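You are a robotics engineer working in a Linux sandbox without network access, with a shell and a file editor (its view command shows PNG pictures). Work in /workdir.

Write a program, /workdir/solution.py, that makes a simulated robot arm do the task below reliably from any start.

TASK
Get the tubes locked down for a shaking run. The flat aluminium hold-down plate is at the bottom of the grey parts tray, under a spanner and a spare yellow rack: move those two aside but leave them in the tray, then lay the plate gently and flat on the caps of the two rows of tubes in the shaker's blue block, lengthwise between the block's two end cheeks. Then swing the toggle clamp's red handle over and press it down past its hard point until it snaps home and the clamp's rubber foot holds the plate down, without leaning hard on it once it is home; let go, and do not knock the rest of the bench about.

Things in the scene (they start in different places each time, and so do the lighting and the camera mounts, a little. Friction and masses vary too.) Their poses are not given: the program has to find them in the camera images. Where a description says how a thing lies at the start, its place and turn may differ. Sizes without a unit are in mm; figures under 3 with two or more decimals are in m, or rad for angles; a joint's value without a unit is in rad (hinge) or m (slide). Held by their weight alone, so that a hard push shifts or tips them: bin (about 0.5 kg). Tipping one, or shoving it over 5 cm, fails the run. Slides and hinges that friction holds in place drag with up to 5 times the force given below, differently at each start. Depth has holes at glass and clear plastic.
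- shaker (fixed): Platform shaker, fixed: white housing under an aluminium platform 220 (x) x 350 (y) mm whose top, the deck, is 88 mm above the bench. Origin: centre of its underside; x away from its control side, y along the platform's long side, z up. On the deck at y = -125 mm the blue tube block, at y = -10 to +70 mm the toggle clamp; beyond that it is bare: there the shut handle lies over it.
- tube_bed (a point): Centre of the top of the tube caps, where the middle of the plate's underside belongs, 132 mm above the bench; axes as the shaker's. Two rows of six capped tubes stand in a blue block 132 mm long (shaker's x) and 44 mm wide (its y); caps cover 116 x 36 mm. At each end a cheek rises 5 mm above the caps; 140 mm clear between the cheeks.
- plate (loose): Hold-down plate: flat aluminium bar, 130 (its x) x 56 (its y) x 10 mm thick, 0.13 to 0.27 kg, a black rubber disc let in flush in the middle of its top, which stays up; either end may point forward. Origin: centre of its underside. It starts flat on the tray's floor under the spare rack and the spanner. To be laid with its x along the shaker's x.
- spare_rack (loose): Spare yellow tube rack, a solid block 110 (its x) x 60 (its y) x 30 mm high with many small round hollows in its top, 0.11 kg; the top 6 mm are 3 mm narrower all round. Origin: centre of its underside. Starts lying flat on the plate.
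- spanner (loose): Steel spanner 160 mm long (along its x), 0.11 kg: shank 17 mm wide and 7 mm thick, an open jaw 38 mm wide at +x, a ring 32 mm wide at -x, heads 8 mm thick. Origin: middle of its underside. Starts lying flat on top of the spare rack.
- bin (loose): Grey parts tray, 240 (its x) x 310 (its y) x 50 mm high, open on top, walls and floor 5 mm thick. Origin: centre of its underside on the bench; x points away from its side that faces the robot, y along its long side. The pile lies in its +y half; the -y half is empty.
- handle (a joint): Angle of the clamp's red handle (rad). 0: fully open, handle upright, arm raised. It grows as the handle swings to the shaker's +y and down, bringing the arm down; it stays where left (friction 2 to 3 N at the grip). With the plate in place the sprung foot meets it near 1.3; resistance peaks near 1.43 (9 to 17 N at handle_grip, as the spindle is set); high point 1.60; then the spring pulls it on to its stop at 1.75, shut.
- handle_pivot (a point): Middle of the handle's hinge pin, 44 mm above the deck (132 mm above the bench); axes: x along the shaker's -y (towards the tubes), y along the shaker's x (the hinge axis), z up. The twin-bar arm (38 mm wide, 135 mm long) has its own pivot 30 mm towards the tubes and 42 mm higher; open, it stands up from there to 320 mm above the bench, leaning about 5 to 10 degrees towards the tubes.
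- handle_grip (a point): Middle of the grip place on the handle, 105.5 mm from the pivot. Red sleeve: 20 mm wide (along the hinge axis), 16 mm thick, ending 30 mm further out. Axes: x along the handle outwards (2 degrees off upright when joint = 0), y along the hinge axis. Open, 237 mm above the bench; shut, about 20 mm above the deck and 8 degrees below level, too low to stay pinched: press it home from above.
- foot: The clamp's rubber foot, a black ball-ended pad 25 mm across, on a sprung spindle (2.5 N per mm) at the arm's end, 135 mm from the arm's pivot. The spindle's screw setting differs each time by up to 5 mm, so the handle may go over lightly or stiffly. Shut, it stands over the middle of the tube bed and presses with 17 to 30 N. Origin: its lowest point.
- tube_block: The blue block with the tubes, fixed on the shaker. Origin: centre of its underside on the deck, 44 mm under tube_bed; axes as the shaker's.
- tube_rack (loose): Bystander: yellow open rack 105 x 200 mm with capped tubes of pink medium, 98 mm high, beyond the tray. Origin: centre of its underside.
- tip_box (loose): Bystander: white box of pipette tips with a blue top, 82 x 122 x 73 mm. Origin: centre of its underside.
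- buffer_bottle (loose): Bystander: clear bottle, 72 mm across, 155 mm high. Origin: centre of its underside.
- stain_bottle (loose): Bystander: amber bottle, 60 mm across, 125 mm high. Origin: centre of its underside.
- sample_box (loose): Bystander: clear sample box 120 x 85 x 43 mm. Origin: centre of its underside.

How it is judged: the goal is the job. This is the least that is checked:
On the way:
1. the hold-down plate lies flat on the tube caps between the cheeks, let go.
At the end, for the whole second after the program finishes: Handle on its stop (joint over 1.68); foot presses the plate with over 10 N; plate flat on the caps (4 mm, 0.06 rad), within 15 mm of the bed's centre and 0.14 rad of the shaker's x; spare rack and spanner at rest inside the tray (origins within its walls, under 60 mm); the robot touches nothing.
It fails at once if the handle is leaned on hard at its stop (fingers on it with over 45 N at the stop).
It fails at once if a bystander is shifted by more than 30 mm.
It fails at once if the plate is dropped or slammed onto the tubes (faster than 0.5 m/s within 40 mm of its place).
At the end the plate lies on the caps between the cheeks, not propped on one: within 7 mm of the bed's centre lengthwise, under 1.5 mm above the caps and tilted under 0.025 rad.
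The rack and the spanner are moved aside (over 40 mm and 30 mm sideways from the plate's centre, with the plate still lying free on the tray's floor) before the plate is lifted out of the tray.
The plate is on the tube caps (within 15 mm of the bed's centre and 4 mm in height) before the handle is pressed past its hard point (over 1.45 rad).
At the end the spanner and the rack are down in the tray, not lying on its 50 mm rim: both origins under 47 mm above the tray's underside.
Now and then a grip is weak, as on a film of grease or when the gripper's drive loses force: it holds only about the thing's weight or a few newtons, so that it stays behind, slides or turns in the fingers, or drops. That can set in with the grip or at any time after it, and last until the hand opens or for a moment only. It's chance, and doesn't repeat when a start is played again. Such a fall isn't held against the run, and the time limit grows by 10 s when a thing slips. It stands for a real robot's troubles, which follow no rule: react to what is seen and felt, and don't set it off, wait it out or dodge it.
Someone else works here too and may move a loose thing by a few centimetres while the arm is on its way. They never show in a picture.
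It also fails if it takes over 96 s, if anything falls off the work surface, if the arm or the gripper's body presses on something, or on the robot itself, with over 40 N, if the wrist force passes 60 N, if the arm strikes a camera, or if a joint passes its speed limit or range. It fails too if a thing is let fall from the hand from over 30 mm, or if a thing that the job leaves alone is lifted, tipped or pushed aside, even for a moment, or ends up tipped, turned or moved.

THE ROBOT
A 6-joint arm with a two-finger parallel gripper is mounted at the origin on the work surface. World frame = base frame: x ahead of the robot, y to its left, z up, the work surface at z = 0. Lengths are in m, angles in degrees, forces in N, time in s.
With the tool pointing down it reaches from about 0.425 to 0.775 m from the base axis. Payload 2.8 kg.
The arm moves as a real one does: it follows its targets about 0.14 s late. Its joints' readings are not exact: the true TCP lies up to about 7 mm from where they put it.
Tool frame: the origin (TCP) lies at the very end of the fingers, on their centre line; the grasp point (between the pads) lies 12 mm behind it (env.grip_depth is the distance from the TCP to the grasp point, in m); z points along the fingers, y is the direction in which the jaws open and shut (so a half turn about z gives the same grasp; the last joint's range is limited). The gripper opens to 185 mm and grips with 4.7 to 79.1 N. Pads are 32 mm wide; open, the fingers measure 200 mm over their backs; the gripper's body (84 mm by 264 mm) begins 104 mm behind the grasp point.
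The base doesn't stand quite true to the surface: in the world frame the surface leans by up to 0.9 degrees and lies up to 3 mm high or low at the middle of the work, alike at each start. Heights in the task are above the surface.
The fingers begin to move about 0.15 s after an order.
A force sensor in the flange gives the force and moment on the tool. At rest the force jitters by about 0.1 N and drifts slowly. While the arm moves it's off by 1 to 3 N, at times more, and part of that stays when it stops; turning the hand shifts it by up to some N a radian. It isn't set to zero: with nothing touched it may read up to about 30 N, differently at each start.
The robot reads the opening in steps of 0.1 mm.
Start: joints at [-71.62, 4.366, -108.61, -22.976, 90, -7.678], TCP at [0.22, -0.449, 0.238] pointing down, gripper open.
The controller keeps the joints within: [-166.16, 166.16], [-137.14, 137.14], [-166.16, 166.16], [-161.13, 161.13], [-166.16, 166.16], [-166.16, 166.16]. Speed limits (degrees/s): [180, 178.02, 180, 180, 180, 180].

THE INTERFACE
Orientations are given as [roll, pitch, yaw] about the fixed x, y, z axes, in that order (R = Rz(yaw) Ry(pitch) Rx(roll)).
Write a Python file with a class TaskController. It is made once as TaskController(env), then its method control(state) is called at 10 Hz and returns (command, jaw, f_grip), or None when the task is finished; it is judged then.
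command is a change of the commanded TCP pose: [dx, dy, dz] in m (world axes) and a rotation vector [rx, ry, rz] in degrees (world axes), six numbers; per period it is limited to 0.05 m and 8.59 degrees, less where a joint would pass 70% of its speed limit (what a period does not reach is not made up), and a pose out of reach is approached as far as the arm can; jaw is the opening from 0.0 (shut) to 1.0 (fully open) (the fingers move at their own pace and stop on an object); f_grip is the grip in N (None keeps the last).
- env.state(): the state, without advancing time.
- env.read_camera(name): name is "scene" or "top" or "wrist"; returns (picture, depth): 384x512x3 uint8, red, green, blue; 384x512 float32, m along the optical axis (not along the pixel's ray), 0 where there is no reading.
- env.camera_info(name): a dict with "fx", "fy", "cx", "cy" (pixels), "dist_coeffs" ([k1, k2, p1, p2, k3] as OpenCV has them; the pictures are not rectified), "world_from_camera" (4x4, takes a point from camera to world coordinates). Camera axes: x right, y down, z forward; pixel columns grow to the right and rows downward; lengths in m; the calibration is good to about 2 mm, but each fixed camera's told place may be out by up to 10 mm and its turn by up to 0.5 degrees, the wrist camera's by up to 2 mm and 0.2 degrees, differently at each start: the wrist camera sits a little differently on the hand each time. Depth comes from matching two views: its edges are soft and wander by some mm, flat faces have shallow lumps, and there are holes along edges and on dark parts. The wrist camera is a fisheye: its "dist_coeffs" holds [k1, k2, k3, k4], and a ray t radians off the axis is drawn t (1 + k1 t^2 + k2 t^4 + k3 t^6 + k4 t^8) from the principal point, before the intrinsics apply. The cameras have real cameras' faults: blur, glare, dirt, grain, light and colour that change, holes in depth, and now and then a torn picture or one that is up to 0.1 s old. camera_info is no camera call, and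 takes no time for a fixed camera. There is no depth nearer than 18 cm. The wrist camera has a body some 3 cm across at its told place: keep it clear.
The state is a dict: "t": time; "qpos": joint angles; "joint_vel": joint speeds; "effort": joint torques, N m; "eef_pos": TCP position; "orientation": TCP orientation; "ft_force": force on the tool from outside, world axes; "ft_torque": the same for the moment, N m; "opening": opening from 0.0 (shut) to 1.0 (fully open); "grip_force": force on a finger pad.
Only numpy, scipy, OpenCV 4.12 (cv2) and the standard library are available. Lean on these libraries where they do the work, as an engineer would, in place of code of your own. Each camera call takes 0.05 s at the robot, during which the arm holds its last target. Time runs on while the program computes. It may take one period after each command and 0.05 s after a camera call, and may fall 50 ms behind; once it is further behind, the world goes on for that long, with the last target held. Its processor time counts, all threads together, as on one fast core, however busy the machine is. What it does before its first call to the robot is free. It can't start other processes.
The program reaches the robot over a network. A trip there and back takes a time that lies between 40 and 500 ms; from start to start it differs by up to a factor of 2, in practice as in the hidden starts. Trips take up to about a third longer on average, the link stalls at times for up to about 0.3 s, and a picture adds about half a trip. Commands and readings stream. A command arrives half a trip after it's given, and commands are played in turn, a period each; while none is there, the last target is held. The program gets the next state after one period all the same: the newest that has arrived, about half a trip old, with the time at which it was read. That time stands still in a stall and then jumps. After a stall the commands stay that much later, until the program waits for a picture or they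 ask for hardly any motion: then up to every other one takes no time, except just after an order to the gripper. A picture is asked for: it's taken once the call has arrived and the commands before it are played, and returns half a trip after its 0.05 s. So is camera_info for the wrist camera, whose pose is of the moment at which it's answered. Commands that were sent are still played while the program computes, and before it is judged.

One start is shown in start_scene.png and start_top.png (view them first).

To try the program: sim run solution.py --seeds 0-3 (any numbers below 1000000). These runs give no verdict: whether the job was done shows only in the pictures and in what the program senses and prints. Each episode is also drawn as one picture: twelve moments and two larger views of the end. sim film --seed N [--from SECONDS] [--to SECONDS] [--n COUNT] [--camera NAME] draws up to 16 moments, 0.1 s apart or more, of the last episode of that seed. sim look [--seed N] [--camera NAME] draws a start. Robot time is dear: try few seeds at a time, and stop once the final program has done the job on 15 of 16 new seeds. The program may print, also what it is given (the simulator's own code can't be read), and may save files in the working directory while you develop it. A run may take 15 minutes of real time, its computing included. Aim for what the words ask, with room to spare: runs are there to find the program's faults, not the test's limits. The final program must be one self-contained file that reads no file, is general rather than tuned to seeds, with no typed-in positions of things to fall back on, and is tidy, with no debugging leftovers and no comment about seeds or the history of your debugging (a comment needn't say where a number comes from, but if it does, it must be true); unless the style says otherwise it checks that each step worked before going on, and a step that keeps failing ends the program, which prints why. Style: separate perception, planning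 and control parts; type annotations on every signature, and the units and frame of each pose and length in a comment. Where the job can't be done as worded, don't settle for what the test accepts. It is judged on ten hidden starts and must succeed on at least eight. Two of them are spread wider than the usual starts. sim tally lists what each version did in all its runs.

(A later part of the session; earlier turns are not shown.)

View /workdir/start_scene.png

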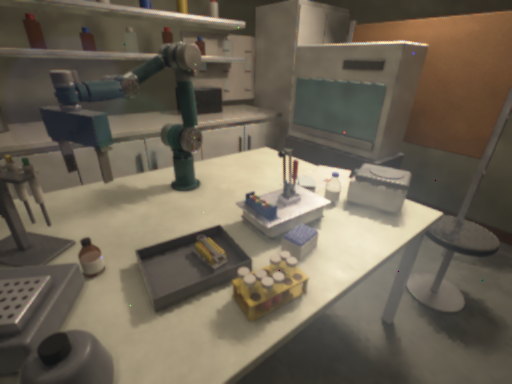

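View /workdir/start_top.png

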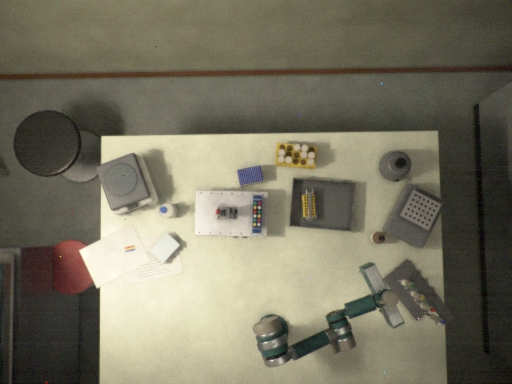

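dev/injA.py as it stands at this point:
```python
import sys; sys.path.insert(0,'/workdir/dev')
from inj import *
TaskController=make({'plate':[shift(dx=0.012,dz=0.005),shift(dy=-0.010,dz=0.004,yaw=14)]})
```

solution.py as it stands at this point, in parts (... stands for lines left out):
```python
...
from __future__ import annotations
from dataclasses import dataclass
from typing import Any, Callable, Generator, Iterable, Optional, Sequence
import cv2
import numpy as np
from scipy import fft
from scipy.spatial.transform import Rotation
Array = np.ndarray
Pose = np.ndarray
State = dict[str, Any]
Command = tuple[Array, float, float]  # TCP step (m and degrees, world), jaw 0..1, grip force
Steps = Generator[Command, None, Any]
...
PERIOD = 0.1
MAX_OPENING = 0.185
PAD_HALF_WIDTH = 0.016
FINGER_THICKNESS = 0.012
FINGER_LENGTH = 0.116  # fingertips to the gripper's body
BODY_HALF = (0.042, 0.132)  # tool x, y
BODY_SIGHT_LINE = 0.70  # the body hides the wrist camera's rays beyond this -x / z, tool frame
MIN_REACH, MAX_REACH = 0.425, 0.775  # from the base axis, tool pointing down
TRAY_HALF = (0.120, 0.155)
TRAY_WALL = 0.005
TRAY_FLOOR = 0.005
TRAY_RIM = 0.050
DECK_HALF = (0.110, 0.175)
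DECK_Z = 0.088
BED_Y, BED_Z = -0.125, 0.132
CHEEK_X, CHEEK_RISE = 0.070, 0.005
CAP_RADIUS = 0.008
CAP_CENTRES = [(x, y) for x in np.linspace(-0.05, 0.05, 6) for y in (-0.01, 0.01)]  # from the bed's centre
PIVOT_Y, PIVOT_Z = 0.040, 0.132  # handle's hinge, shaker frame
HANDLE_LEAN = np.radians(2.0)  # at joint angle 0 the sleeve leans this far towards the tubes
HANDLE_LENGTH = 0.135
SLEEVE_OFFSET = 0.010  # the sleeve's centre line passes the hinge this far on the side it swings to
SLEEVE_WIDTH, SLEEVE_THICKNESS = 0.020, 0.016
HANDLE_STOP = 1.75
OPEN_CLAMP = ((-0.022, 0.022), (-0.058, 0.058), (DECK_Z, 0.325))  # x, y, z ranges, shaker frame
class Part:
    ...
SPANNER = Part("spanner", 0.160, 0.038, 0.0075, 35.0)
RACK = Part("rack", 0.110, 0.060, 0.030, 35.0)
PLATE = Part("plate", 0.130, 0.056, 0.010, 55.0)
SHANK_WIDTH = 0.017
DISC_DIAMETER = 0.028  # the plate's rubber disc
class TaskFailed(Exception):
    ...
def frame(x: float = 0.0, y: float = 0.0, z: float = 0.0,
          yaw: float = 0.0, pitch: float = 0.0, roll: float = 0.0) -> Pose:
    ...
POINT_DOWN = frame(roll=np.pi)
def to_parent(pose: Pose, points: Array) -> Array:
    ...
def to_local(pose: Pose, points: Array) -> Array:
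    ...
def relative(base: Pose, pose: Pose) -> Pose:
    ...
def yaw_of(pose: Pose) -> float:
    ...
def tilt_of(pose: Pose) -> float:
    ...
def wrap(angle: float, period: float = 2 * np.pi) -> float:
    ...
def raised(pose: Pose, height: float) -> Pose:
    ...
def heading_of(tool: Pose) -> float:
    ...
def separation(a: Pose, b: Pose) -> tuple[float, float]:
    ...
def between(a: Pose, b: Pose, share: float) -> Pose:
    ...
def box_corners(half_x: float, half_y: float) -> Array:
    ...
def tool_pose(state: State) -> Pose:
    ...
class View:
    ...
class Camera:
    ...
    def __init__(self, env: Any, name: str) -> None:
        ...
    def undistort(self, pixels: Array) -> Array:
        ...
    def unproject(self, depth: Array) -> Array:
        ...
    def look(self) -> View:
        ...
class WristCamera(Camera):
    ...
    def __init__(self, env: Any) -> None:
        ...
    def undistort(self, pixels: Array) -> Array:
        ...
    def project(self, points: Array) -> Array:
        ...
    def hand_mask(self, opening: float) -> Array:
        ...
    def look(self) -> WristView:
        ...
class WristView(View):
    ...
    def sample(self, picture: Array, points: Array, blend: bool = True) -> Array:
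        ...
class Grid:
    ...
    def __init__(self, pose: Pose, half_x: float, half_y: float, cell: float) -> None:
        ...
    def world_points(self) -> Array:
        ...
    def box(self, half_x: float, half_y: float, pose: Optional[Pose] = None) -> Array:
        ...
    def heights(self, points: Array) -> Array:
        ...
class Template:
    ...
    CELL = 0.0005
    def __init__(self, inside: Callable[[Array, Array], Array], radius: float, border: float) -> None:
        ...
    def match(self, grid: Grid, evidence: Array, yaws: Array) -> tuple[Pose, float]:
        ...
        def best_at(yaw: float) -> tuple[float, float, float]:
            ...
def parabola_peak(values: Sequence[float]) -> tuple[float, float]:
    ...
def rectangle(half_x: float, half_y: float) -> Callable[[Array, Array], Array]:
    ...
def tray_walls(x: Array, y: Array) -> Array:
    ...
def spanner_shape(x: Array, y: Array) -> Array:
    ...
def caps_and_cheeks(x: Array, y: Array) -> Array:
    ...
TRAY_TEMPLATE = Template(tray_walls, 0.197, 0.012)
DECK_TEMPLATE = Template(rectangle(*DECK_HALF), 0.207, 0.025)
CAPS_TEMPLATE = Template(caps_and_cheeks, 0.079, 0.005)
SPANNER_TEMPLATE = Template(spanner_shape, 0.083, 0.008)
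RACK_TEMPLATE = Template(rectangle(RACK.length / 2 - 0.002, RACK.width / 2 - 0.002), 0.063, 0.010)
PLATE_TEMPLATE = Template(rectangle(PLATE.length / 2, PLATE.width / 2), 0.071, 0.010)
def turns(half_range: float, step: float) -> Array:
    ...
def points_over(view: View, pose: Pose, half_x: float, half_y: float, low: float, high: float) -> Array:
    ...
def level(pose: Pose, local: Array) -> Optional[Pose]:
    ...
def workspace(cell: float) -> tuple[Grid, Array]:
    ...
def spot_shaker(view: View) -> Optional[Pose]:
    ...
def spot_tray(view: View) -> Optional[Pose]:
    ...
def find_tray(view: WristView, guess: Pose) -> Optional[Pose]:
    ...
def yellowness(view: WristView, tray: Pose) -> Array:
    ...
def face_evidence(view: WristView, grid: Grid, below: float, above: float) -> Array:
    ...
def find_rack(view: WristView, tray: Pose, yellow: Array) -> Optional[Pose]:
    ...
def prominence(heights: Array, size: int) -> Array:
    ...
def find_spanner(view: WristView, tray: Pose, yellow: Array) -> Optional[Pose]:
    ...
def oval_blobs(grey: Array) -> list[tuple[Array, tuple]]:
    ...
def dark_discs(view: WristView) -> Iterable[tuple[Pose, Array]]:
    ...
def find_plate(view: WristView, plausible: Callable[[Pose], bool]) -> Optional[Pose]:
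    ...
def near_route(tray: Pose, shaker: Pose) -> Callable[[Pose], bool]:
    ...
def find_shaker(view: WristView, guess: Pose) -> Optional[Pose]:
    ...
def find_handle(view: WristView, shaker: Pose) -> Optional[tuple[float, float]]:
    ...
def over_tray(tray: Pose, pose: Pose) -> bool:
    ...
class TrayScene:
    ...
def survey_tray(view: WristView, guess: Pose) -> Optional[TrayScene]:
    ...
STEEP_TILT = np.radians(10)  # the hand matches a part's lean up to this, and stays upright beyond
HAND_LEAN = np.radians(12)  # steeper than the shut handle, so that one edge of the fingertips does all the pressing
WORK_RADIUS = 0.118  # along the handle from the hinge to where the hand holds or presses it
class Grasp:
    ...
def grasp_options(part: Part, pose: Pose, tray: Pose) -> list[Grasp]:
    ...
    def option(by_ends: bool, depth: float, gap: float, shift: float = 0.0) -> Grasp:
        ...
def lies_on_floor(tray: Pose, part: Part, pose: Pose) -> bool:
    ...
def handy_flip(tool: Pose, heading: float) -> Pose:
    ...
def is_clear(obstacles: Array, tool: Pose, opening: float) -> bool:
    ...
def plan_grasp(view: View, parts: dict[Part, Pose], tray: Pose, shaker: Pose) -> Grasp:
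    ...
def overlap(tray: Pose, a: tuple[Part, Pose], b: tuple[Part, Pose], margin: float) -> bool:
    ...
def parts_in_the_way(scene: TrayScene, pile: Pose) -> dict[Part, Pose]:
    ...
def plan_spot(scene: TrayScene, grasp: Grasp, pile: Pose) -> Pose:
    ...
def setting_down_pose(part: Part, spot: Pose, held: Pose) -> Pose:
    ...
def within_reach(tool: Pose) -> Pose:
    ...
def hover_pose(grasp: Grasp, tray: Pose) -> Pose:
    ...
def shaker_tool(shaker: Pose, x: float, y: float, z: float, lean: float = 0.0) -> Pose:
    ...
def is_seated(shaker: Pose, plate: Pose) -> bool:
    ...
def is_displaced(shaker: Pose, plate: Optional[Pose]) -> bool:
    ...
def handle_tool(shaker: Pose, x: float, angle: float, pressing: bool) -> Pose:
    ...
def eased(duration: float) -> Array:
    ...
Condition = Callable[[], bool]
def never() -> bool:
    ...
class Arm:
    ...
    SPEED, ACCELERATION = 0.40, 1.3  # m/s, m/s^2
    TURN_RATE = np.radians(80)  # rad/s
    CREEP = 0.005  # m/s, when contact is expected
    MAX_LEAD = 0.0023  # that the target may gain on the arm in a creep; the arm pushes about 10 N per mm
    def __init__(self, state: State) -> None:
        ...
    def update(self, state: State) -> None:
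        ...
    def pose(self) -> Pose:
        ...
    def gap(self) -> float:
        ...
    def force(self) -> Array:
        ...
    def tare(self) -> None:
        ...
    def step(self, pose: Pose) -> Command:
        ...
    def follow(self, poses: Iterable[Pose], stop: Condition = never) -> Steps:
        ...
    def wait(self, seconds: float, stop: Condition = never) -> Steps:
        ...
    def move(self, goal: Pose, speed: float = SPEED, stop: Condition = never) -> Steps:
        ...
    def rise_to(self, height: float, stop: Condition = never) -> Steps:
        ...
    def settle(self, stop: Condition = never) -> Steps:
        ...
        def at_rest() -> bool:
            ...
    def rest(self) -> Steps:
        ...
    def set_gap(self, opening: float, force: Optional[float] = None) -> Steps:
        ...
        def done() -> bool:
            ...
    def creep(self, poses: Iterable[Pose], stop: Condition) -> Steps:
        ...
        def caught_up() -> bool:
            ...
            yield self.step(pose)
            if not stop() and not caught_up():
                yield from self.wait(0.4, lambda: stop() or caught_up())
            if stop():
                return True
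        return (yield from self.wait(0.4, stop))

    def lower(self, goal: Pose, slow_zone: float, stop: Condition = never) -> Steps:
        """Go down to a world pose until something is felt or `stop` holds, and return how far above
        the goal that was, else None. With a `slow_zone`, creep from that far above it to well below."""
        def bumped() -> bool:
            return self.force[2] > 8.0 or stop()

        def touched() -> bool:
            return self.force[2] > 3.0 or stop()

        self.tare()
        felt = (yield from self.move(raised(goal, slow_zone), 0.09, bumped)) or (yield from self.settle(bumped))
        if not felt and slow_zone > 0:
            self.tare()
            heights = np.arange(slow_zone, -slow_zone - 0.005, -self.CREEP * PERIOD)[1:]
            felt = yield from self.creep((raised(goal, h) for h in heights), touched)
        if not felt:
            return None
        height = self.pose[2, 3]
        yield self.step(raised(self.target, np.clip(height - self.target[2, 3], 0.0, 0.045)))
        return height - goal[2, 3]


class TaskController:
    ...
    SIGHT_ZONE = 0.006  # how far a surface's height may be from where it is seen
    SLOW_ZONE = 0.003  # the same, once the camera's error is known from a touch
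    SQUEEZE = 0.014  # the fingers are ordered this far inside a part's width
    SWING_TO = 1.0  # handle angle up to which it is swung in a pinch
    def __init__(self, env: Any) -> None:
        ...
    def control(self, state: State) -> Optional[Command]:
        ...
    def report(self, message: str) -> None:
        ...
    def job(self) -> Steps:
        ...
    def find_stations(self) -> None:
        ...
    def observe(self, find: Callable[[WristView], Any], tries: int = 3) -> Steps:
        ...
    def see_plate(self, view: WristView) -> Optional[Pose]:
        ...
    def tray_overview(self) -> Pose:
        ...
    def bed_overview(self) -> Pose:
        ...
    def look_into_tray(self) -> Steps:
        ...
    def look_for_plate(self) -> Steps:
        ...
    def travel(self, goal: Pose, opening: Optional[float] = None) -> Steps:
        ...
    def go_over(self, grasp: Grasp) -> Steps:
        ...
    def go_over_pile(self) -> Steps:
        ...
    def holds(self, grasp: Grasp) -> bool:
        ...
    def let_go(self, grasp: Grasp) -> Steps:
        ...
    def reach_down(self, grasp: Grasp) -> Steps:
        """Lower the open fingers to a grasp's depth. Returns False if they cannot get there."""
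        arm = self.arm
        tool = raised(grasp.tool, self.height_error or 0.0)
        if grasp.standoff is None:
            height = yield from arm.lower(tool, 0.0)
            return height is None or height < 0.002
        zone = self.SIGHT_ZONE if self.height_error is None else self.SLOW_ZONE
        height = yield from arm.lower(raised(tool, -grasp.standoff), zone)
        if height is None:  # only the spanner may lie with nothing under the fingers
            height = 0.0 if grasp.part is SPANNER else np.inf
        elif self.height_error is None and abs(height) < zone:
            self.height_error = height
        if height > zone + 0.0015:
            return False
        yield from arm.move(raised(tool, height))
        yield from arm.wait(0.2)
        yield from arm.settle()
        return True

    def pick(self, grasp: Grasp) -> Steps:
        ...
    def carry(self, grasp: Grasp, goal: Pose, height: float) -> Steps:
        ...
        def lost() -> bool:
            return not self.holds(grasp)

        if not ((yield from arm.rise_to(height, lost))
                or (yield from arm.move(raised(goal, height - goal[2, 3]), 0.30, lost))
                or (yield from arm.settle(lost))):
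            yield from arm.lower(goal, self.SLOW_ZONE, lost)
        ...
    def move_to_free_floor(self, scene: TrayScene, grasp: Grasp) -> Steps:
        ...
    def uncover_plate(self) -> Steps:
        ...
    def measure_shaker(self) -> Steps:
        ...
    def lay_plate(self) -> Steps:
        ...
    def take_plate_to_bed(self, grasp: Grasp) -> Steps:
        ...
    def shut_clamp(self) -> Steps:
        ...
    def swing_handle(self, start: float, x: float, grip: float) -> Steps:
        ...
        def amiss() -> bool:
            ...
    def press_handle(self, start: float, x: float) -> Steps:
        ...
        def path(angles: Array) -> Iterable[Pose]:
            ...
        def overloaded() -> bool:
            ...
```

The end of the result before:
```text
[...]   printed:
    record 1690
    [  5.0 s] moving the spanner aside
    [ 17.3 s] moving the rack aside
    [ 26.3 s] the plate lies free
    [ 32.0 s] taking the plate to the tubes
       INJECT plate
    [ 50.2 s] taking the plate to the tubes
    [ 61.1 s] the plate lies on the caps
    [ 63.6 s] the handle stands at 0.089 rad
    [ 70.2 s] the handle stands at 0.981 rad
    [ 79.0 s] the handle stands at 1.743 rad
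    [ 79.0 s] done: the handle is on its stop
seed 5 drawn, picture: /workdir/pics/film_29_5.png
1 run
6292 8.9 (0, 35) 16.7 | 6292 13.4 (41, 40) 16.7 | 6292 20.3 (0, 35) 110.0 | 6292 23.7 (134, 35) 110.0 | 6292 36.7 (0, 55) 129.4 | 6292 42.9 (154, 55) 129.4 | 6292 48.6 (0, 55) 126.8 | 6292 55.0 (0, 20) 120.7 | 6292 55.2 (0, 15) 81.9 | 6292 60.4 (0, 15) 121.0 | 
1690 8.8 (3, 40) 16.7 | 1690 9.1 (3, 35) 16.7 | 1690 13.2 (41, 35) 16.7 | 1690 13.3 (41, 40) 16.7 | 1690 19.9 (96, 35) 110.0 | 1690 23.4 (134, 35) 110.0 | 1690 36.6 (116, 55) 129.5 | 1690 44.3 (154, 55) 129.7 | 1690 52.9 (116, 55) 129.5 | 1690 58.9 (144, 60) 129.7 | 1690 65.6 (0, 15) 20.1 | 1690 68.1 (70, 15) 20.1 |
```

```bash
cd /workdir; sim film --seed 13 --from 55.4 --to 58.6 --n 4 --camera wrist; python3 - <<'E'
import cv2,glob,os
f=max(glob.glob('/workdir/pics/part_*_13.png'),key=os.path.getmtime); im=cv2.imread(f); print(f,im.shape)
e=cv2.imread('/workdir/pics/film_28_13.png')[675:,:600]
cv2.imwrite('/workdir/m.png',cv2.resize(e[150:320,180:440],None,fx=4,fy=4,interpolation=cv2.INTER_CUBIC)); cv2.imwrite('/workdir/m2.png',im)
E
```

View /workdir/m.png

View /workdir/m2.png

```text
picture: /workdir/pics/part_2_13.png
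/workdir/pics/part_2_13.png (900, 1200, 3)
```

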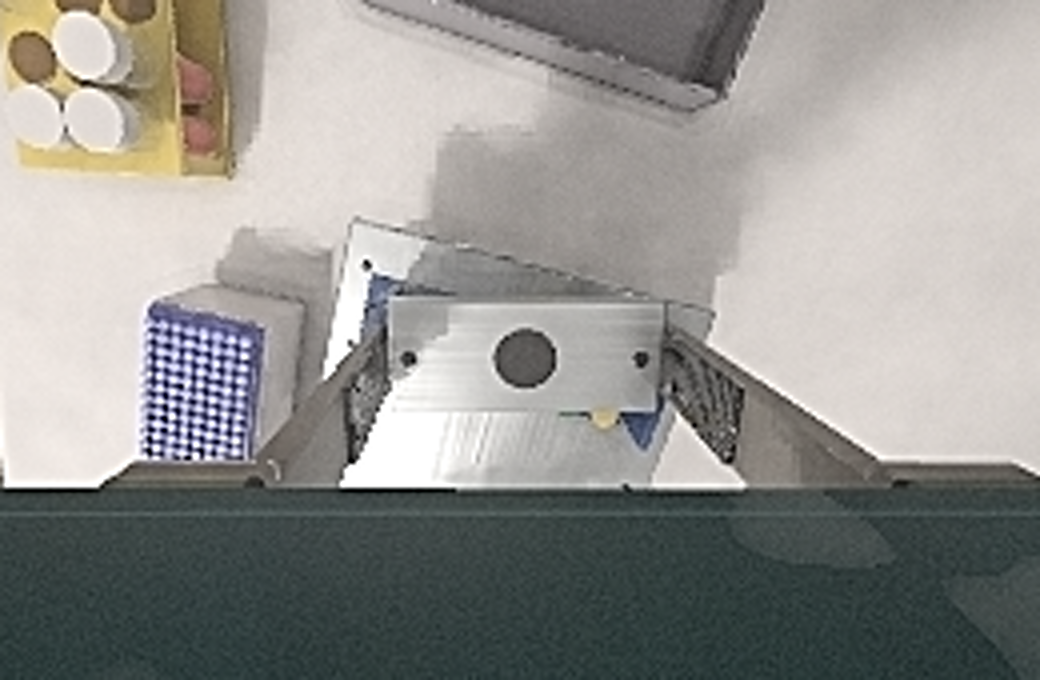

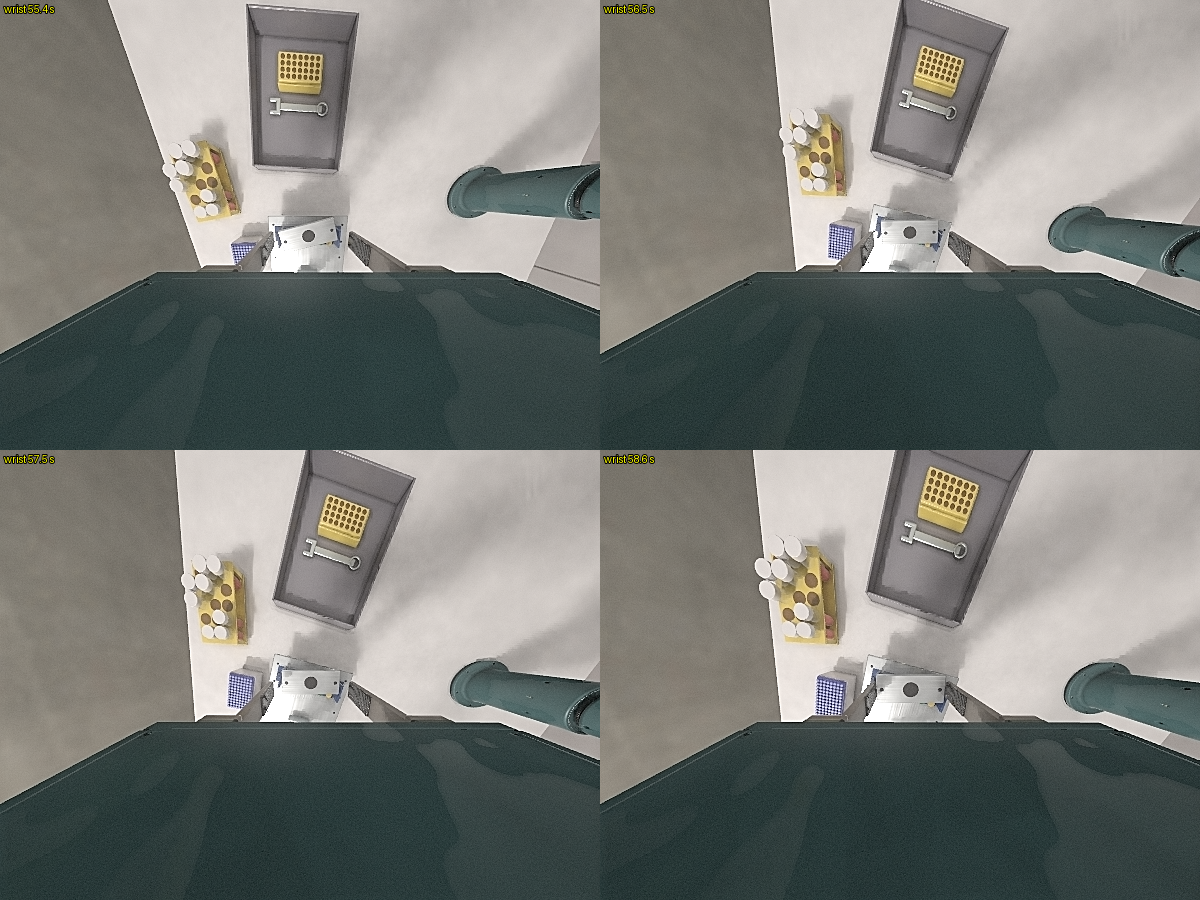

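```bash
cd /workdir; python3 - <<'E'
exec(open('dev/ed.py').read())
rep('''    def lower(self, goal: Pose, slow_zone: float, stop: Condition = never) -> Steps:
        """Go down to a world pose until something is felt or `stop` holds, and return how far above
        the goal that was, else None. With a `slow_zone`, creep from that far above it to well below."""''',
'''    def lower(self, goal: Pose, above: float, below: float, stop: Condition = never) -> Steps:
        """Go down to a world pose, creeping from `above` it to `below` it, until something is felt
        or `stop` holds. Returns how far above the goal that was, else None."""''')
rep("self.move(raised(goal, slow_zone), 0.09, bumped)","self.move(raised(goal, above), 0.09, bumped)")
rep("if not felt and slow_zone > 0:","if not felt and above + below > 0:")
rep("np.arange(slow_zone, -slow_zone - 0.005, -self.CREEP * PERIOD)[1:]","np.linspace(above, -below, round((above + below) / (self.CREEP * PERIOD)) + 1)[1:]")
rep("""            height = yield from arm.lower(tool, 0.0)
            return height is None or height < 0.002
""","""            height = yield from arm.lower(tool, 0.0 if grasp.part is RACK else self.SIGHT_ZONE, 0.0)
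            return height is None or height < self.SLOW_ZONE
""")
rep("raised(tool, -grasp.standoff), zone)","raised(tool, -grasp.standoff), zone, zone + 0.005)")
rep("arm.lower(goal, self.SLOW_ZONE, lost)","arm.lower(goal, self.SLOW_ZONE + 0.001, self.SLOW_ZONE + 0.005, lost)")
save()
E
sim run dev/injA.py --seeds 13; sed -n '/^# Control/,$p' solution.py
```

```text
seed 13: ran (88.57 s, 1.07 s of it while the program computed)
  peaks (forces smoothed over 0.04 s; joint_speed as a share of its limit): {'wrist_N': 29.49, 'joint_speed': 0.45}
  printed:
    record 6292
    [  4.7 s] moving the spanner aside
    [ 18.0 s] moving the rack aside
    [ 27.5 s] the plate lies free
    [ 32.6 s] taking the plate to the tubes
       INJECT plate
    [ 47.2 s] taking the plate to the tubes
       INJECT plate
    [ 58.7 s] taking the plate to the tubes
    [ 69.0 s] the plate lies on the caps
    [ 71.4 s] the handle stands at 0.065 rad
    [ 77.9 s] the handle stands at 0.961 rad
    [ 87.0 s] the handle stands at 1.744 rad
    [ 87.0 s] done: the handle is on its stop
seed 13 drawn, picture: /workdir/pics/film_30_13.png
1 run
# Control
# ======================================================================================

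Condition = Callable[[], bool]


def never() -> bool:
    return False


class Arm:
    """Motion primitives. Each is a generator that gives one command per period; those that take
    a `stop` condition return True if it cut them short."""
    SPEED, ACCELERATION = 0.40, 1.3  # m/s, m/s^2
    TURN_RATE = np.radians(80)  # rad/s
    CREEP = 0.005  # m/s, when contact is expected
    MAX_LEAD = 0.0023  # that the target may gain on the arm in a creep; the arm pushes about 10 N per mm

    def __init__(self, state: State) -> None:
        self.state = state
        self.target = tool_pose(state)  # world pose last commanded
        self.opening = MAX_OPENING  # last commanded
        self.grip_force = 30.0
        self.force_zero = np.zeros(3)
        self.fingers_moving = False

    def update(self, state: State) -> None:
        if state["t"] > self.state["t"]:
            change = abs(state["opening"] - self.state["opening"]) * MAX_OPENING
            self.fingers_moving = change > min(0.0008, 0.01 * (state["t"] - self.state["t"]))
        self.state = state

    @property
    def pose(self) -> Pose:
        """Measured world pose of the tool."""
        return tool_pose(self.state)

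    @property
    def gap(self) -> float:
        """Measured distance between the pads."""
        return self.state["opening"] * MAX_OPENING

    @property
    def force(self) -> Array:
        """Outside force on the tool since the last tare, world axes."""
        return np.asarray(self.state["ft_force"]) - self.force_zero

    def tare(self) -> None:
        self.force_zero = np.array(self.state["ft_force"])

    def step(self, pose: Pose) -> Command:
        """The command that moves the target to a nearby world pose."""
        turn = Rotation.from_matrix(pose[:3, :3] @ self.target[:3, :3].T).as_rotvec(degrees=True)
        change = np.r_[pose[:3, 3] - self.target[:3, 3], turn]
        self.target = pose
        return change, float(np.clip(self.opening / MAX_OPENING, 0.0, 1.0)), self.grip_force

    def follow(self, poses: Iterable[Pose], stop: Condition = never) -> Steps:
        """Go through world poses, one a period."""
        for pose in poses:
            yield self.step(pose)
            if stop():
                return True
        return False

    def wait(self, seconds: float, stop: Condition = never) -> Steps:
        return (yield from self.follow([self.target] * round(seconds / PERIOD), stop))

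    def move(self, goal: Pose, speed: float = SPEED, stop: Condition = never) -> Steps:
        """Straight to a world pose, with a smooth start and end."""
        swing = heading_of(goal) - heading_of(self.target)
        if abs(swing) > np.radians(150):  # the short way round may cross the last joint's limit
            yield from self.move(self.target @ frame(yaw=-swing / 2))
        start = self.target
        distance, angle = separation(start, goal)
        duration = np.pi / 2 * max(distance / speed, angle / self.TURN_RATE, np.sqrt(2 * distance / self.ACCELERATION))
        return (yield from self.follow((between(start, goal, s) for s in eased(duration)), stop))

    def rise_to(self, height: float, stop: Condition = never) -> Steps:
        """Straight up to a world z, unless already above it."""
        rise = height - self.target[2, 3]
        return rise > 0.001 and (yield from self.move(raised(self.target, rise), stop=stop))

    def settle(self, stop: Condition = never) -> Steps:
        """Wait until the arm and the fingers have come to rest."""
        def at_rest() -> bool:
            distance, angle = separation(self.pose, self.target)
            return distance < 0.003 and angle < 0.006 and not self.fingers_moving \
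                and np.abs(self.state["joint_vel"]).max() < 1.0

        yield from self.wait(1.5, lambda: stop() or at_rest())
        return stop()

    def rest(self) -> Steps:
        """Settle in free air, and take the arm's pose as the target if it fell short of it."""
        yield from self.settle()
        distance, angle = separation(self.pose, self.target)
        if (distance > 0.005 or angle > 0.015) and np.abs(self.state["joint_vel"]).max() < 1.0:
            self.target = self.pose

    def set_gap(self, opening: float, force: Optional[float] = None) -> Steps:
        """Move the fingers and wait until they are there or have stopped on something."""
        self.opening, self.grip_force = opening, force or self.grip_force
        start = self.gap

        def done() -> bool:
            return abs(self.gap - opening) < 0.002 or (abs(self.gap - start) > 0.001 and not self.fingers_moving)

        yield from self.wait(2.0, done)

    def creep(self, poses: Iterable[Pose], stop: Condition) -> Steps:
        """Go down through closely spaced world poses, never far ahead of the arm, which bounds
        the force however late the readings come."""
        limit = self.pose[2, 3] - self.target[2, 3] + self.MAX_LEAD

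        def caught_up() -> bool:
            return self.pose[2, 3] - self.target[2, 3] < limit

        for pose in poses:
            yield self.step(pose)
            if not stop() and not caught_up():
                yield from self.wait(0.4, lambda: stop() or caught_up())
            if stop():
                return True
        return (yield from self.wait(0.4, stop))

    def lower(self, goal: Pose, above: float, below: float, stop: Condition = never) -> Steps:
        """Go down to a world pose, creeping from `above` it to `below` it, until something is felt
        or `stop` holds. Returns how far above the goal that was, else None."""
        def bumped() -> bool:
            return self.force[2] > 8.0 or stop()

        def touched() -> bool:
            return self.force[2] > 3.0 or stop()

        self.tare()
        felt = (yield from self.move(raised(goal, above), 0.09, bumped)) or (yield from self.settle(bumped))
        if not felt and above + below > 0:
            self.tare()
            heights = np.linspace(above, -below, round((above + below) / (self.CREEP * PERIOD)) + 1)[1:]
            felt = yield from self.creep((raised(goal, h) for h in heights), touched)
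        if not felt:
            return None
        height = self.pose[2, 3]
        yield self.step(raised(self.target, np.clip(height - self.target[2, 3], 0.0, 0.045)))
        return height - goal[2, 3]


class TaskController:
    """Runs the job step by step, and checks each step by sight or touch before the next."""
    SIGHT_ZONE = 0.006  # how far a surface's height may be from where it is seen
    SLOW_ZONE = 0.003  # the same, once the camera's error is known from a touch
    SQUEEZE = 0.014  # the fingers are ordered this far inside a part's width
    SWING_TO = 1.0  # handle angle up to which it is swung in a pinch

    def __init__(self, env: Any) -> None:
        self.top, self.scene = Camera(env, "top"), Camera(env, "scene")
        self.wrist = WristCamera(env)
        self.arm = Arm(env.state())
        self.tray = self.shaker = np.eye(4)  # world; set by find_stations
        self.pile = np.eye(4)  # where the plate lies or is thought to, tray frame
        self.height_error: Optional[float] = None  # felt minus seen height
        self.steps = self.job()

    def control(self, state: State) -> Optional[Command]:
        self.arm.update(state)
        return next(self.steps, None)

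    def report(self, message: str) -> None:
        print(f"[{self.arm.state['t']:5.1f} s] {message}")

    def job(self) -> Steps:
        try:
            self.find_stations()
            yield from self.uncover_plate()
            yield from self.measure_shaker()
            yield from self.go_over_pile()
            yield from self.lay_plate()
            yield from self.shut_clamp()
            self.report("done: the handle is on its stop")
        except TaskFailed as failure:
            self.report(f"giving up: {failure}")
        yield from self.arm.wait(0.2)

    # ---- looking ---------------------------------------------------------------------

    def find_stations(self) -> None:
        for _ in range(5):
            shaker, tray = spot_shaker(self.top.look()), spot_tray(self.scene.look())
            if shaker is not None and tray is not None:
                self.shaker, self.tray = shaker, tray
                return
        raise TaskFailed("the fixed cameras do not show the shaker and the tray")

    def observe(self, find: Callable[[WristView], Any], tries: int = 3) -> Steps:
        """Come to rest and look until `find` gives something. Returns that, or None, and the view."""
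        yield from self.arm.rest()
        for _ in range(tries):
            view = self.wrist.look()
            found = find(view)
            yield from self.arm.wait(PERIOD)
            if found is not None:
                break
        return found, view

    def see_plate(self, view: WristView) -> Optional[Pose]:
        """The plate's world pose, if the view shows it."""
        return find_plate(view, near_route(self.tray, self.shaker))

    def tray_overview(self) -> Pose:
        """World tool pose from which the whole tray is in sight."""
        return within_reach(self.tray @ frame(-0.04, 0.02, 0.19) @ POINT_DOWN)

    def bed_overview(self) -> Pose:
        """World tool pose from which the tube bed and the near half of the tray are in sight."""
        return shaker_tool(self.shaker, 0.0, BED_Y - 0.020, BED_Z + 0.050)

    def look_into_tray(self) -> Steps:
        """Returns a TrayScene, seen from here or else from higher up."""
        scene, _ = yield from self.observe(lambda view: survey_tray(view, self.tray), 2)
        if scene is None:
            yield from self.travel(self.tray_overview())
            scene, _ = yield from self.observe(lambda view: survey_tray(view, self.tray))
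        if scene is None:
            raise TaskFailed("cannot make out the tray")
        self.tray = scene.tray
        rack = scene.parts.get(RACK)
        if PLATE in scene.parts:
            self.pile = relative(self.tray, scene.parts[PLATE])
        elif rack is not None and relative(self.tray, rack)[2, 3] > TRAY_FLOOR + RACK.height + 0.8 * PLATE.height:
            self.pile = relative(self.tray, rack)
        return scene

    def look_for_plate(self) -> Steps:
        """Returns the plate's world pose and the view it was seen in, from here or from further off."""
        plate, view = yield from self.observe(self.see_plate, 2)
        over_wall = within_reach(self.tray @ frame(y=TRAY_HALF[1] - 0.04, z=0.18, yaw=-np.pi / 2) @ POINT_DOWN)
        for pose in (over_wall, raised(self.bed_overview(), 0.05), self.tray_overview()):
            if plate is None:
                yield from self.travel(pose, MAX_OPENING)
                plate, view = yield from self.observe(self.see_plate, 2)
        if plate is None:
            raise TaskFailed("the plate is not to be seen with its rubber disc up")
        return plate, view

    # ---- moving, picking and placing -------------------------------------------------

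    def travel(self, goal: Pose, opening: Optional[float] = None) -> Steps:
        """Up, across and down to a world tool pose, over the tubes if either end is outside the
        tray. The fingers go to `opening` on the way across."""
        arm = self.arm
        height = goal[2, 3]
        if not (over_tray(self.tray, arm.target) and over_tray(self.tray, goal)):
            height = max(height, arm.target[2, 3], self.shaker[2, 3] + BED_Z + 0.035)
        yield from arm.rise_to(height)
        arm.opening = arm.opening if opening is None else opening
        if height > goal[2, 3] + 0.003:
            yield from arm.move(raised(goal, height - goal[2, 3]))
        yield from arm.move(goal)

    def go_over(self, grasp: Grasp) -> Steps:
        """Move above a grasp. Returns True if the hand was there already, so the last look holds."""
        hover = hover_pose(grasp, self.tray)
        distance, angle = separation(self.arm.target, hover)
        if distance < 0.020 and angle < 0.2:
            self.arm.opening = grasp.opening
            yield from self.arm.move(hover)
            return True
        yield from self.travel(hover, grasp.opening)
        return False

    def go_over_pile(self) -> Steps:
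        """Move above the plate's place in the tray, ready to take it, or the rack on it, by its ends."""
        grasp = grasp_options(PLATE, self.tray @ self.pile, self.tray)[0]
        yield from self.travel(hover_pose(grasp, self.tray), grasp.opening)

    def holds(self, grasp: Grasp) -> bool:
        return abs(self.arm.gap - grasp.width) < 0.005

    def let_go(self, grasp: Grasp) -> Steps:
        """Open the fingers; if they have shut on nothing, lift them first so that they drag nothing."""
        arm = self.arm
        if arm.gap < grasp.width and not self.holds(grasp):
            yield from arm.move(raised(arm.target, 0.010))
        yield from arm.set_gap(grasp.opening)

    def reach_down(self, grasp: Grasp) -> Steps:
        """Lower the open fingers to a grasp's depth. Returns False if they cannot get there."""
        arm = self.arm
        tool = raised(grasp.tool, self.height_error or 0.0)
        if grasp.standoff is None:
            height = yield from arm.lower(tool, 0.0 if grasp.part is RACK else self.SIGHT_ZONE, 0.0)
            return height is None or height < self.SLOW_ZONE
        zone = self.SIGHT_ZONE if self.height_error is None else self.SLOW_ZONE
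        height = yield from arm.lower(raised(tool, -grasp.standoff), zone, zone + 0.005)
        if height is None:  # only the spanner may lie with nothing under the fingers
            height = 0.0 if grasp.part is SPANNER else np.inf
        elif self.height_error is None and abs(height) < zone:
            self.height_error = height
        if height > zone + 0.0015:
            return False
        yield from arm.move(raised(tool, height))
        yield from arm.wait(0.2)
        yield from arm.settle()
        return True

    def pick(self, grasp: Grasp) -> Steps:
        """From above a grasp: go down, grip and lift a little. Returns the world tool pose at
        which the part was gripped, or None, with the hand open and up again."""
        arm, name = self.arm, grasp.part.name
        hover = arm.target
        yield from arm.set_gap(grasp.opening)
        yield from arm.settle()
        if (yield from self.reach_down(grasp)):
            yield from arm.set_gap(grasp.width - self.SQUEEZE, grasp.part.grip)
            gripped_at = arm.target
            if self.holds(grasp):
                yield from arm.move(raised(gripped_at, 0.016))
                return gripped_at
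            self.report(f"the fingers stopped at {1000 * arm.gap:.0f} mm, not on the {name}")
            yield from self.let_go(grasp)
        else:
            self.report(f"the way down to the {name} did not feel as it looked")
        yield from arm.move(hover)
        return None

    def carry(self, grasp: Grasp, goal: Pose, height: float) -> Steps:
        """Carry at a world z, set down by touch at a world tool pose and let go. Returns False
        if the part slipped out on the way."""
        arm = self.arm
        height = max(height, arm.target[2, 3])

        def lost() -> bool:
            return not self.holds(grasp)

        if not ((yield from arm.rise_to(height, lost))
                or (yield from arm.move(raised(goal, height - goal[2, 3]), 0.30, lost))
                or (yield from arm.settle(lost))):
            yield from arm.lower(goal, self.SLOW_ZONE + 0.001, self.SLOW_ZONE + 0.005, lost)
        delivered = not lost()
        if not delivered:
            self.report(f"the {grasp.part.name} slipped out of the fingers")
        yield from self.let_go(grasp)
        return delivered

    def move_to_free_floor(self, scene: TrayScene, grasp: Grasp) -> Steps:
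        """From above a grasp: take the part to a free place on the tray's floor. Returns whether
        it was set down there."""
        spot = plan_spot(scene, grasp, self.tray @ self.pile)
        gripped_at = yield from self.pick(grasp)
        if gripped_at is None:
            return False
        goal = setting_down_pose(grasp.part, spot, relative(grasp.part_pose, gripped_at))
        tops = [pose[2, 3] for part, pose in scene.parts.items() if part is not grasp.part]
        if not over_tray(self.tray, gripped_at) or tilt_of(relative(self.tray, grasp.part_pose)) > STEEP_TILT:
            tops.append(max(gripped_at[2, 3], self.tray[2, 3] + TRAY_RIM) + 0.025)
        hang = goal[2, 3] - spot[2, 3] + grasp.part.height  # fingertips above the part's lowest point
        return (yield from self.carry(grasp, goal, max(tops, default=0.0) + hang + 0.012))

    # ---- the job ---------------------------------------------------------------------

    def uncover_plate(self) -> Steps:
        """Move the spanner and the rack aside until the plate is seen lying free."""
        self.arm.opening = 0.06
        yield from self.arm.move(self.tray_overview())
        for _ in range(16):
            scene = yield from self.look_into_tray()
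            parts = parts_in_the_way(scene, self.tray @ self.pile)
            if not parts and PLATE in scene.parts:
                self.report("the plate lies free")
                return
            if not parts:
                yield from self.travel(self.tray_overview(), MAX_OPENING)
                continue
            grasp = plan_grasp(scene.view, parts, self.tray, self.shaker)
            if (yield from self.go_over(grasp)):
                self.report(f"moving the {grasp.part.name} aside")
                if (yield from self.move_to_free_floor(scene, grasp)):
                    yield from self.go_over_pile()
                else:
                    yield from self.travel(raised(hover_pose(grasp, self.tray), 0.015), grasp.opening + 0.040)
        raise TaskFailed("the plate is still not free after many tries")

    def measure_shaker(self) -> Steps:
        """Locate the tube bed closely, from almost where the hand will lay the plate."""
        for _ in range(3):
            yield from self.travel(self.bed_overview(), MAX_OPENING)
            shaker, _ = yield from self.observe(lambda view: find_shaker(view, self.shaker))
            if shaker is None:
                break
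            shift, _ = separation(shaker, self.shaker)
            self.shaker = shaker
            if shift < 0.025:
                return
        raise TaskFailed("cannot make out the tube caps")

    def lay_plate(self) -> Steps:
        """Bring the plate, from wherever it lies, onto the caps until it is seen seated there."""
        for _ in range(14):
            plate, view = yield from self.look_for_plate()
            if is_seated(self.shaker, plate):
                self.report("the plate lies on the caps")
                return
            grasp = plan_grasp(view, {PLATE: plate}, self.tray, self.shaker)
            if not (yield from self.go_over(grasp)):
                continue
            if grasp.width == PLATE.length and tilt_of(relative(self.tray, plate)) < STEEP_TILT:
                self.report("taking the plate to the tubes")
                yield from self.take_plate_to_bed(grasp)
            else:
                self.report("laying the plate out in the tray for a better grip")
                scene = survey_tray(view, self.tray) or TrayScene(view, self.tray, {})
                yield from self.move_to_free_floor(scene, grasp)
                yield from self.arm.rise_to(self.tray[2, 3] + TRAY_RIM + 0.045)
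        raise TaskFailed("the plate is still not on the caps after many tries")

    def take_plate_to_bed(self, grasp: Grasp) -> Steps:
        """From above a grasp by the plate's ends: lay it on the caps and back off to look."""
        arm = self.arm
        hover = arm.target
        gripped_at = yield from self.pick(grasp)
        if gripped_at is None:
            return
        # Seeing the plate in the hand with the camera that saw the bed cancels that camera's mounting error.
        plate, view = yield from self.observe(self.see_plate, 2 if self.holds(grasp) else 1)
        held = None if plate is None else relative(view.tool @ POINT_DOWN, plate)
        if held is None or tilt_of(held) > 0.07 or held[2, 3] + (self.height_error or 0.0) < 0.002 \
                or abs(held[0, 3]) > 0.012:
            self.report("the plate does not sit well in the fingers")
            yield from self.carry(grasp, gripped_at, 0.0)
            yield from arm.move(hover)
            return
        goal = shaker_tool(self.shaker, 0.0, BED_Y, BED_Z + PLATE.height) @ POINT_DOWN @ frame(*-held[:3, 3]) @ POINT_DOWN
        delivered = yield from self.carry(grasp, goal, goal[2, 3] + 0.022)
        yield from self.travel(hover if not delivered and over_tray(self.tray, arm.target) else self.bed_overview())

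    def shut_clamp(self) -> Steps:
        """Swing the handle over and press it home, until it is seen on its stop."""
        arm = self.arm
        over_handle = raised(handle_tool(self.shaker, 0.0, 0.0, False), 0.030)
        yield from self.travel(over_handle, MAX_OPENING)
        for attempt in range(7):
            handle, view = yield from self.observe(lambda view: find_handle(view, self.shaker))
            if handle is None:
                raise TaskFailed("cannot make out the clamp's handle")
            angle, x = handle
            if separation(arm.target, over_handle)[0] < 0.01 and is_displaced(self.shaker, self.see_plate(view)):
                self.report("the plate has been moved")
                yield from self.travel(self.bed_overview())
                yield from self.lay_plate()
                yield from self.travel(over_handle, MAX_OPENING)
                continue
            self.report(f"the handle stands at {angle:.3f} rad")
            if angle > HANDLE_STOP - 0.035:
                return
            if angle < self.SWING_TO - 0.13:
                yield from self.swing_handle(angle, x, min(16.0 + 6.0 * attempt, 28.0))
            else:
                yield from self.press_handle(angle, x)
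            yield from arm.move(raised(arm.target, 0.055))
        raise TaskFailed("the handle is still not on its stop after many tries")

    def swing_handle(self, start: float, x: float, grip: float) -> Steps:
        """Pinch the sleeve (at angle `start`, and `x` in the shaker frame) lightly, so that it can
        turn between the pads, and lead it over."""
        arm = self.arm
        pinch = handle_tool(self.shaker, x, start, False)
        arm.opening = SLEEVE_WIDTH + 0.030
        yield from arm.move(raised(pinch, max(0.030, arm.target[2, 3] - pinch[2, 3])))
        yield from arm.move(pinch)
        yield from arm.set_gap(arm.opening)
        yield from arm.settle()
        arm.tare()
        yield from arm.set_gap(0.0, 7.0)
        for _ in range(3):  # centre the hand on the sleeve by feel before gripping harder
            push = arm.force @ self.shaker[:3, 0]
            if abs(push) < 5.0 or arm.gap < SLEEVE_WIDTH + 0.0005:
                break
            x += np.sign(push) * (0.001 + min(arm.gap - SLEEVE_WIDTH, 0.008) / 2)
            yield from arm.move(handle_tool(self.shaker, x, start, False))
            yield from arm.wait(0.5)
        arm.grip_force = grip

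        def amiss() -> bool:
            return abs(arm.gap - SLEEVE_WIDTH) > 0.005 or np.linalg.norm(arm.force) > 40.0

        angles = start + (self.SWING_TO - start) * eased(2.2)
        if (yield from arm.follow((handle_tool(self.shaker, x, a, False) for a in angles), amiss)):
            self.report("the handle did not come along")
        else:
            yield from arm.wait(0.5, amiss)
        yield from arm.set_gap(SLEEVE_WIDTH + 0.050)

    def press_handle(self, start: float, x: float) -> Steps:
        """Push the sleeve down with the shut fingertips, and creep the last bit until the stop is felt."""
        arm = self.arm

        def path(angles: Array) -> Iterable[Pose]:
            return (handle_tool(self.shaker, x, a, True) for a in angles)

        start, near_stop = start - 0.10, HANDLE_STOP - 0.045
        yield from arm.set_gap(0.0, 20.0)
        yield from arm.move(handle_tool(self.shaker, x, start, True))
        yield from arm.settle()
        arm.tare()

        def overloaded() -> bool:
            return np.linalg.norm(arm.force) > 38.0

        angles = start + (near_stop - start) * eased(0.8 + 2.5 * (near_stop - start))
        if not ((yield from arm.follow(path(angles), overloaded)) or (yield from arm.wait(0.7, overloaded))):
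            drag = max(arm.force[2], 0.0)
            angles = np.arange(near_stop, HANDLE_STOP + 0.06, arm.CREEP * PERIOD / WORK_RADIUS)
            yield from arm.creep(path(angles), lambda: arm.force[2] > drag + 4.0)
        yield arm.step(raised(arm.target, 0.005))
        yield from arm.move(raised(arm.target, 0.010))
        arm.opening = SLEEVE_WIDTH + 0.050
```

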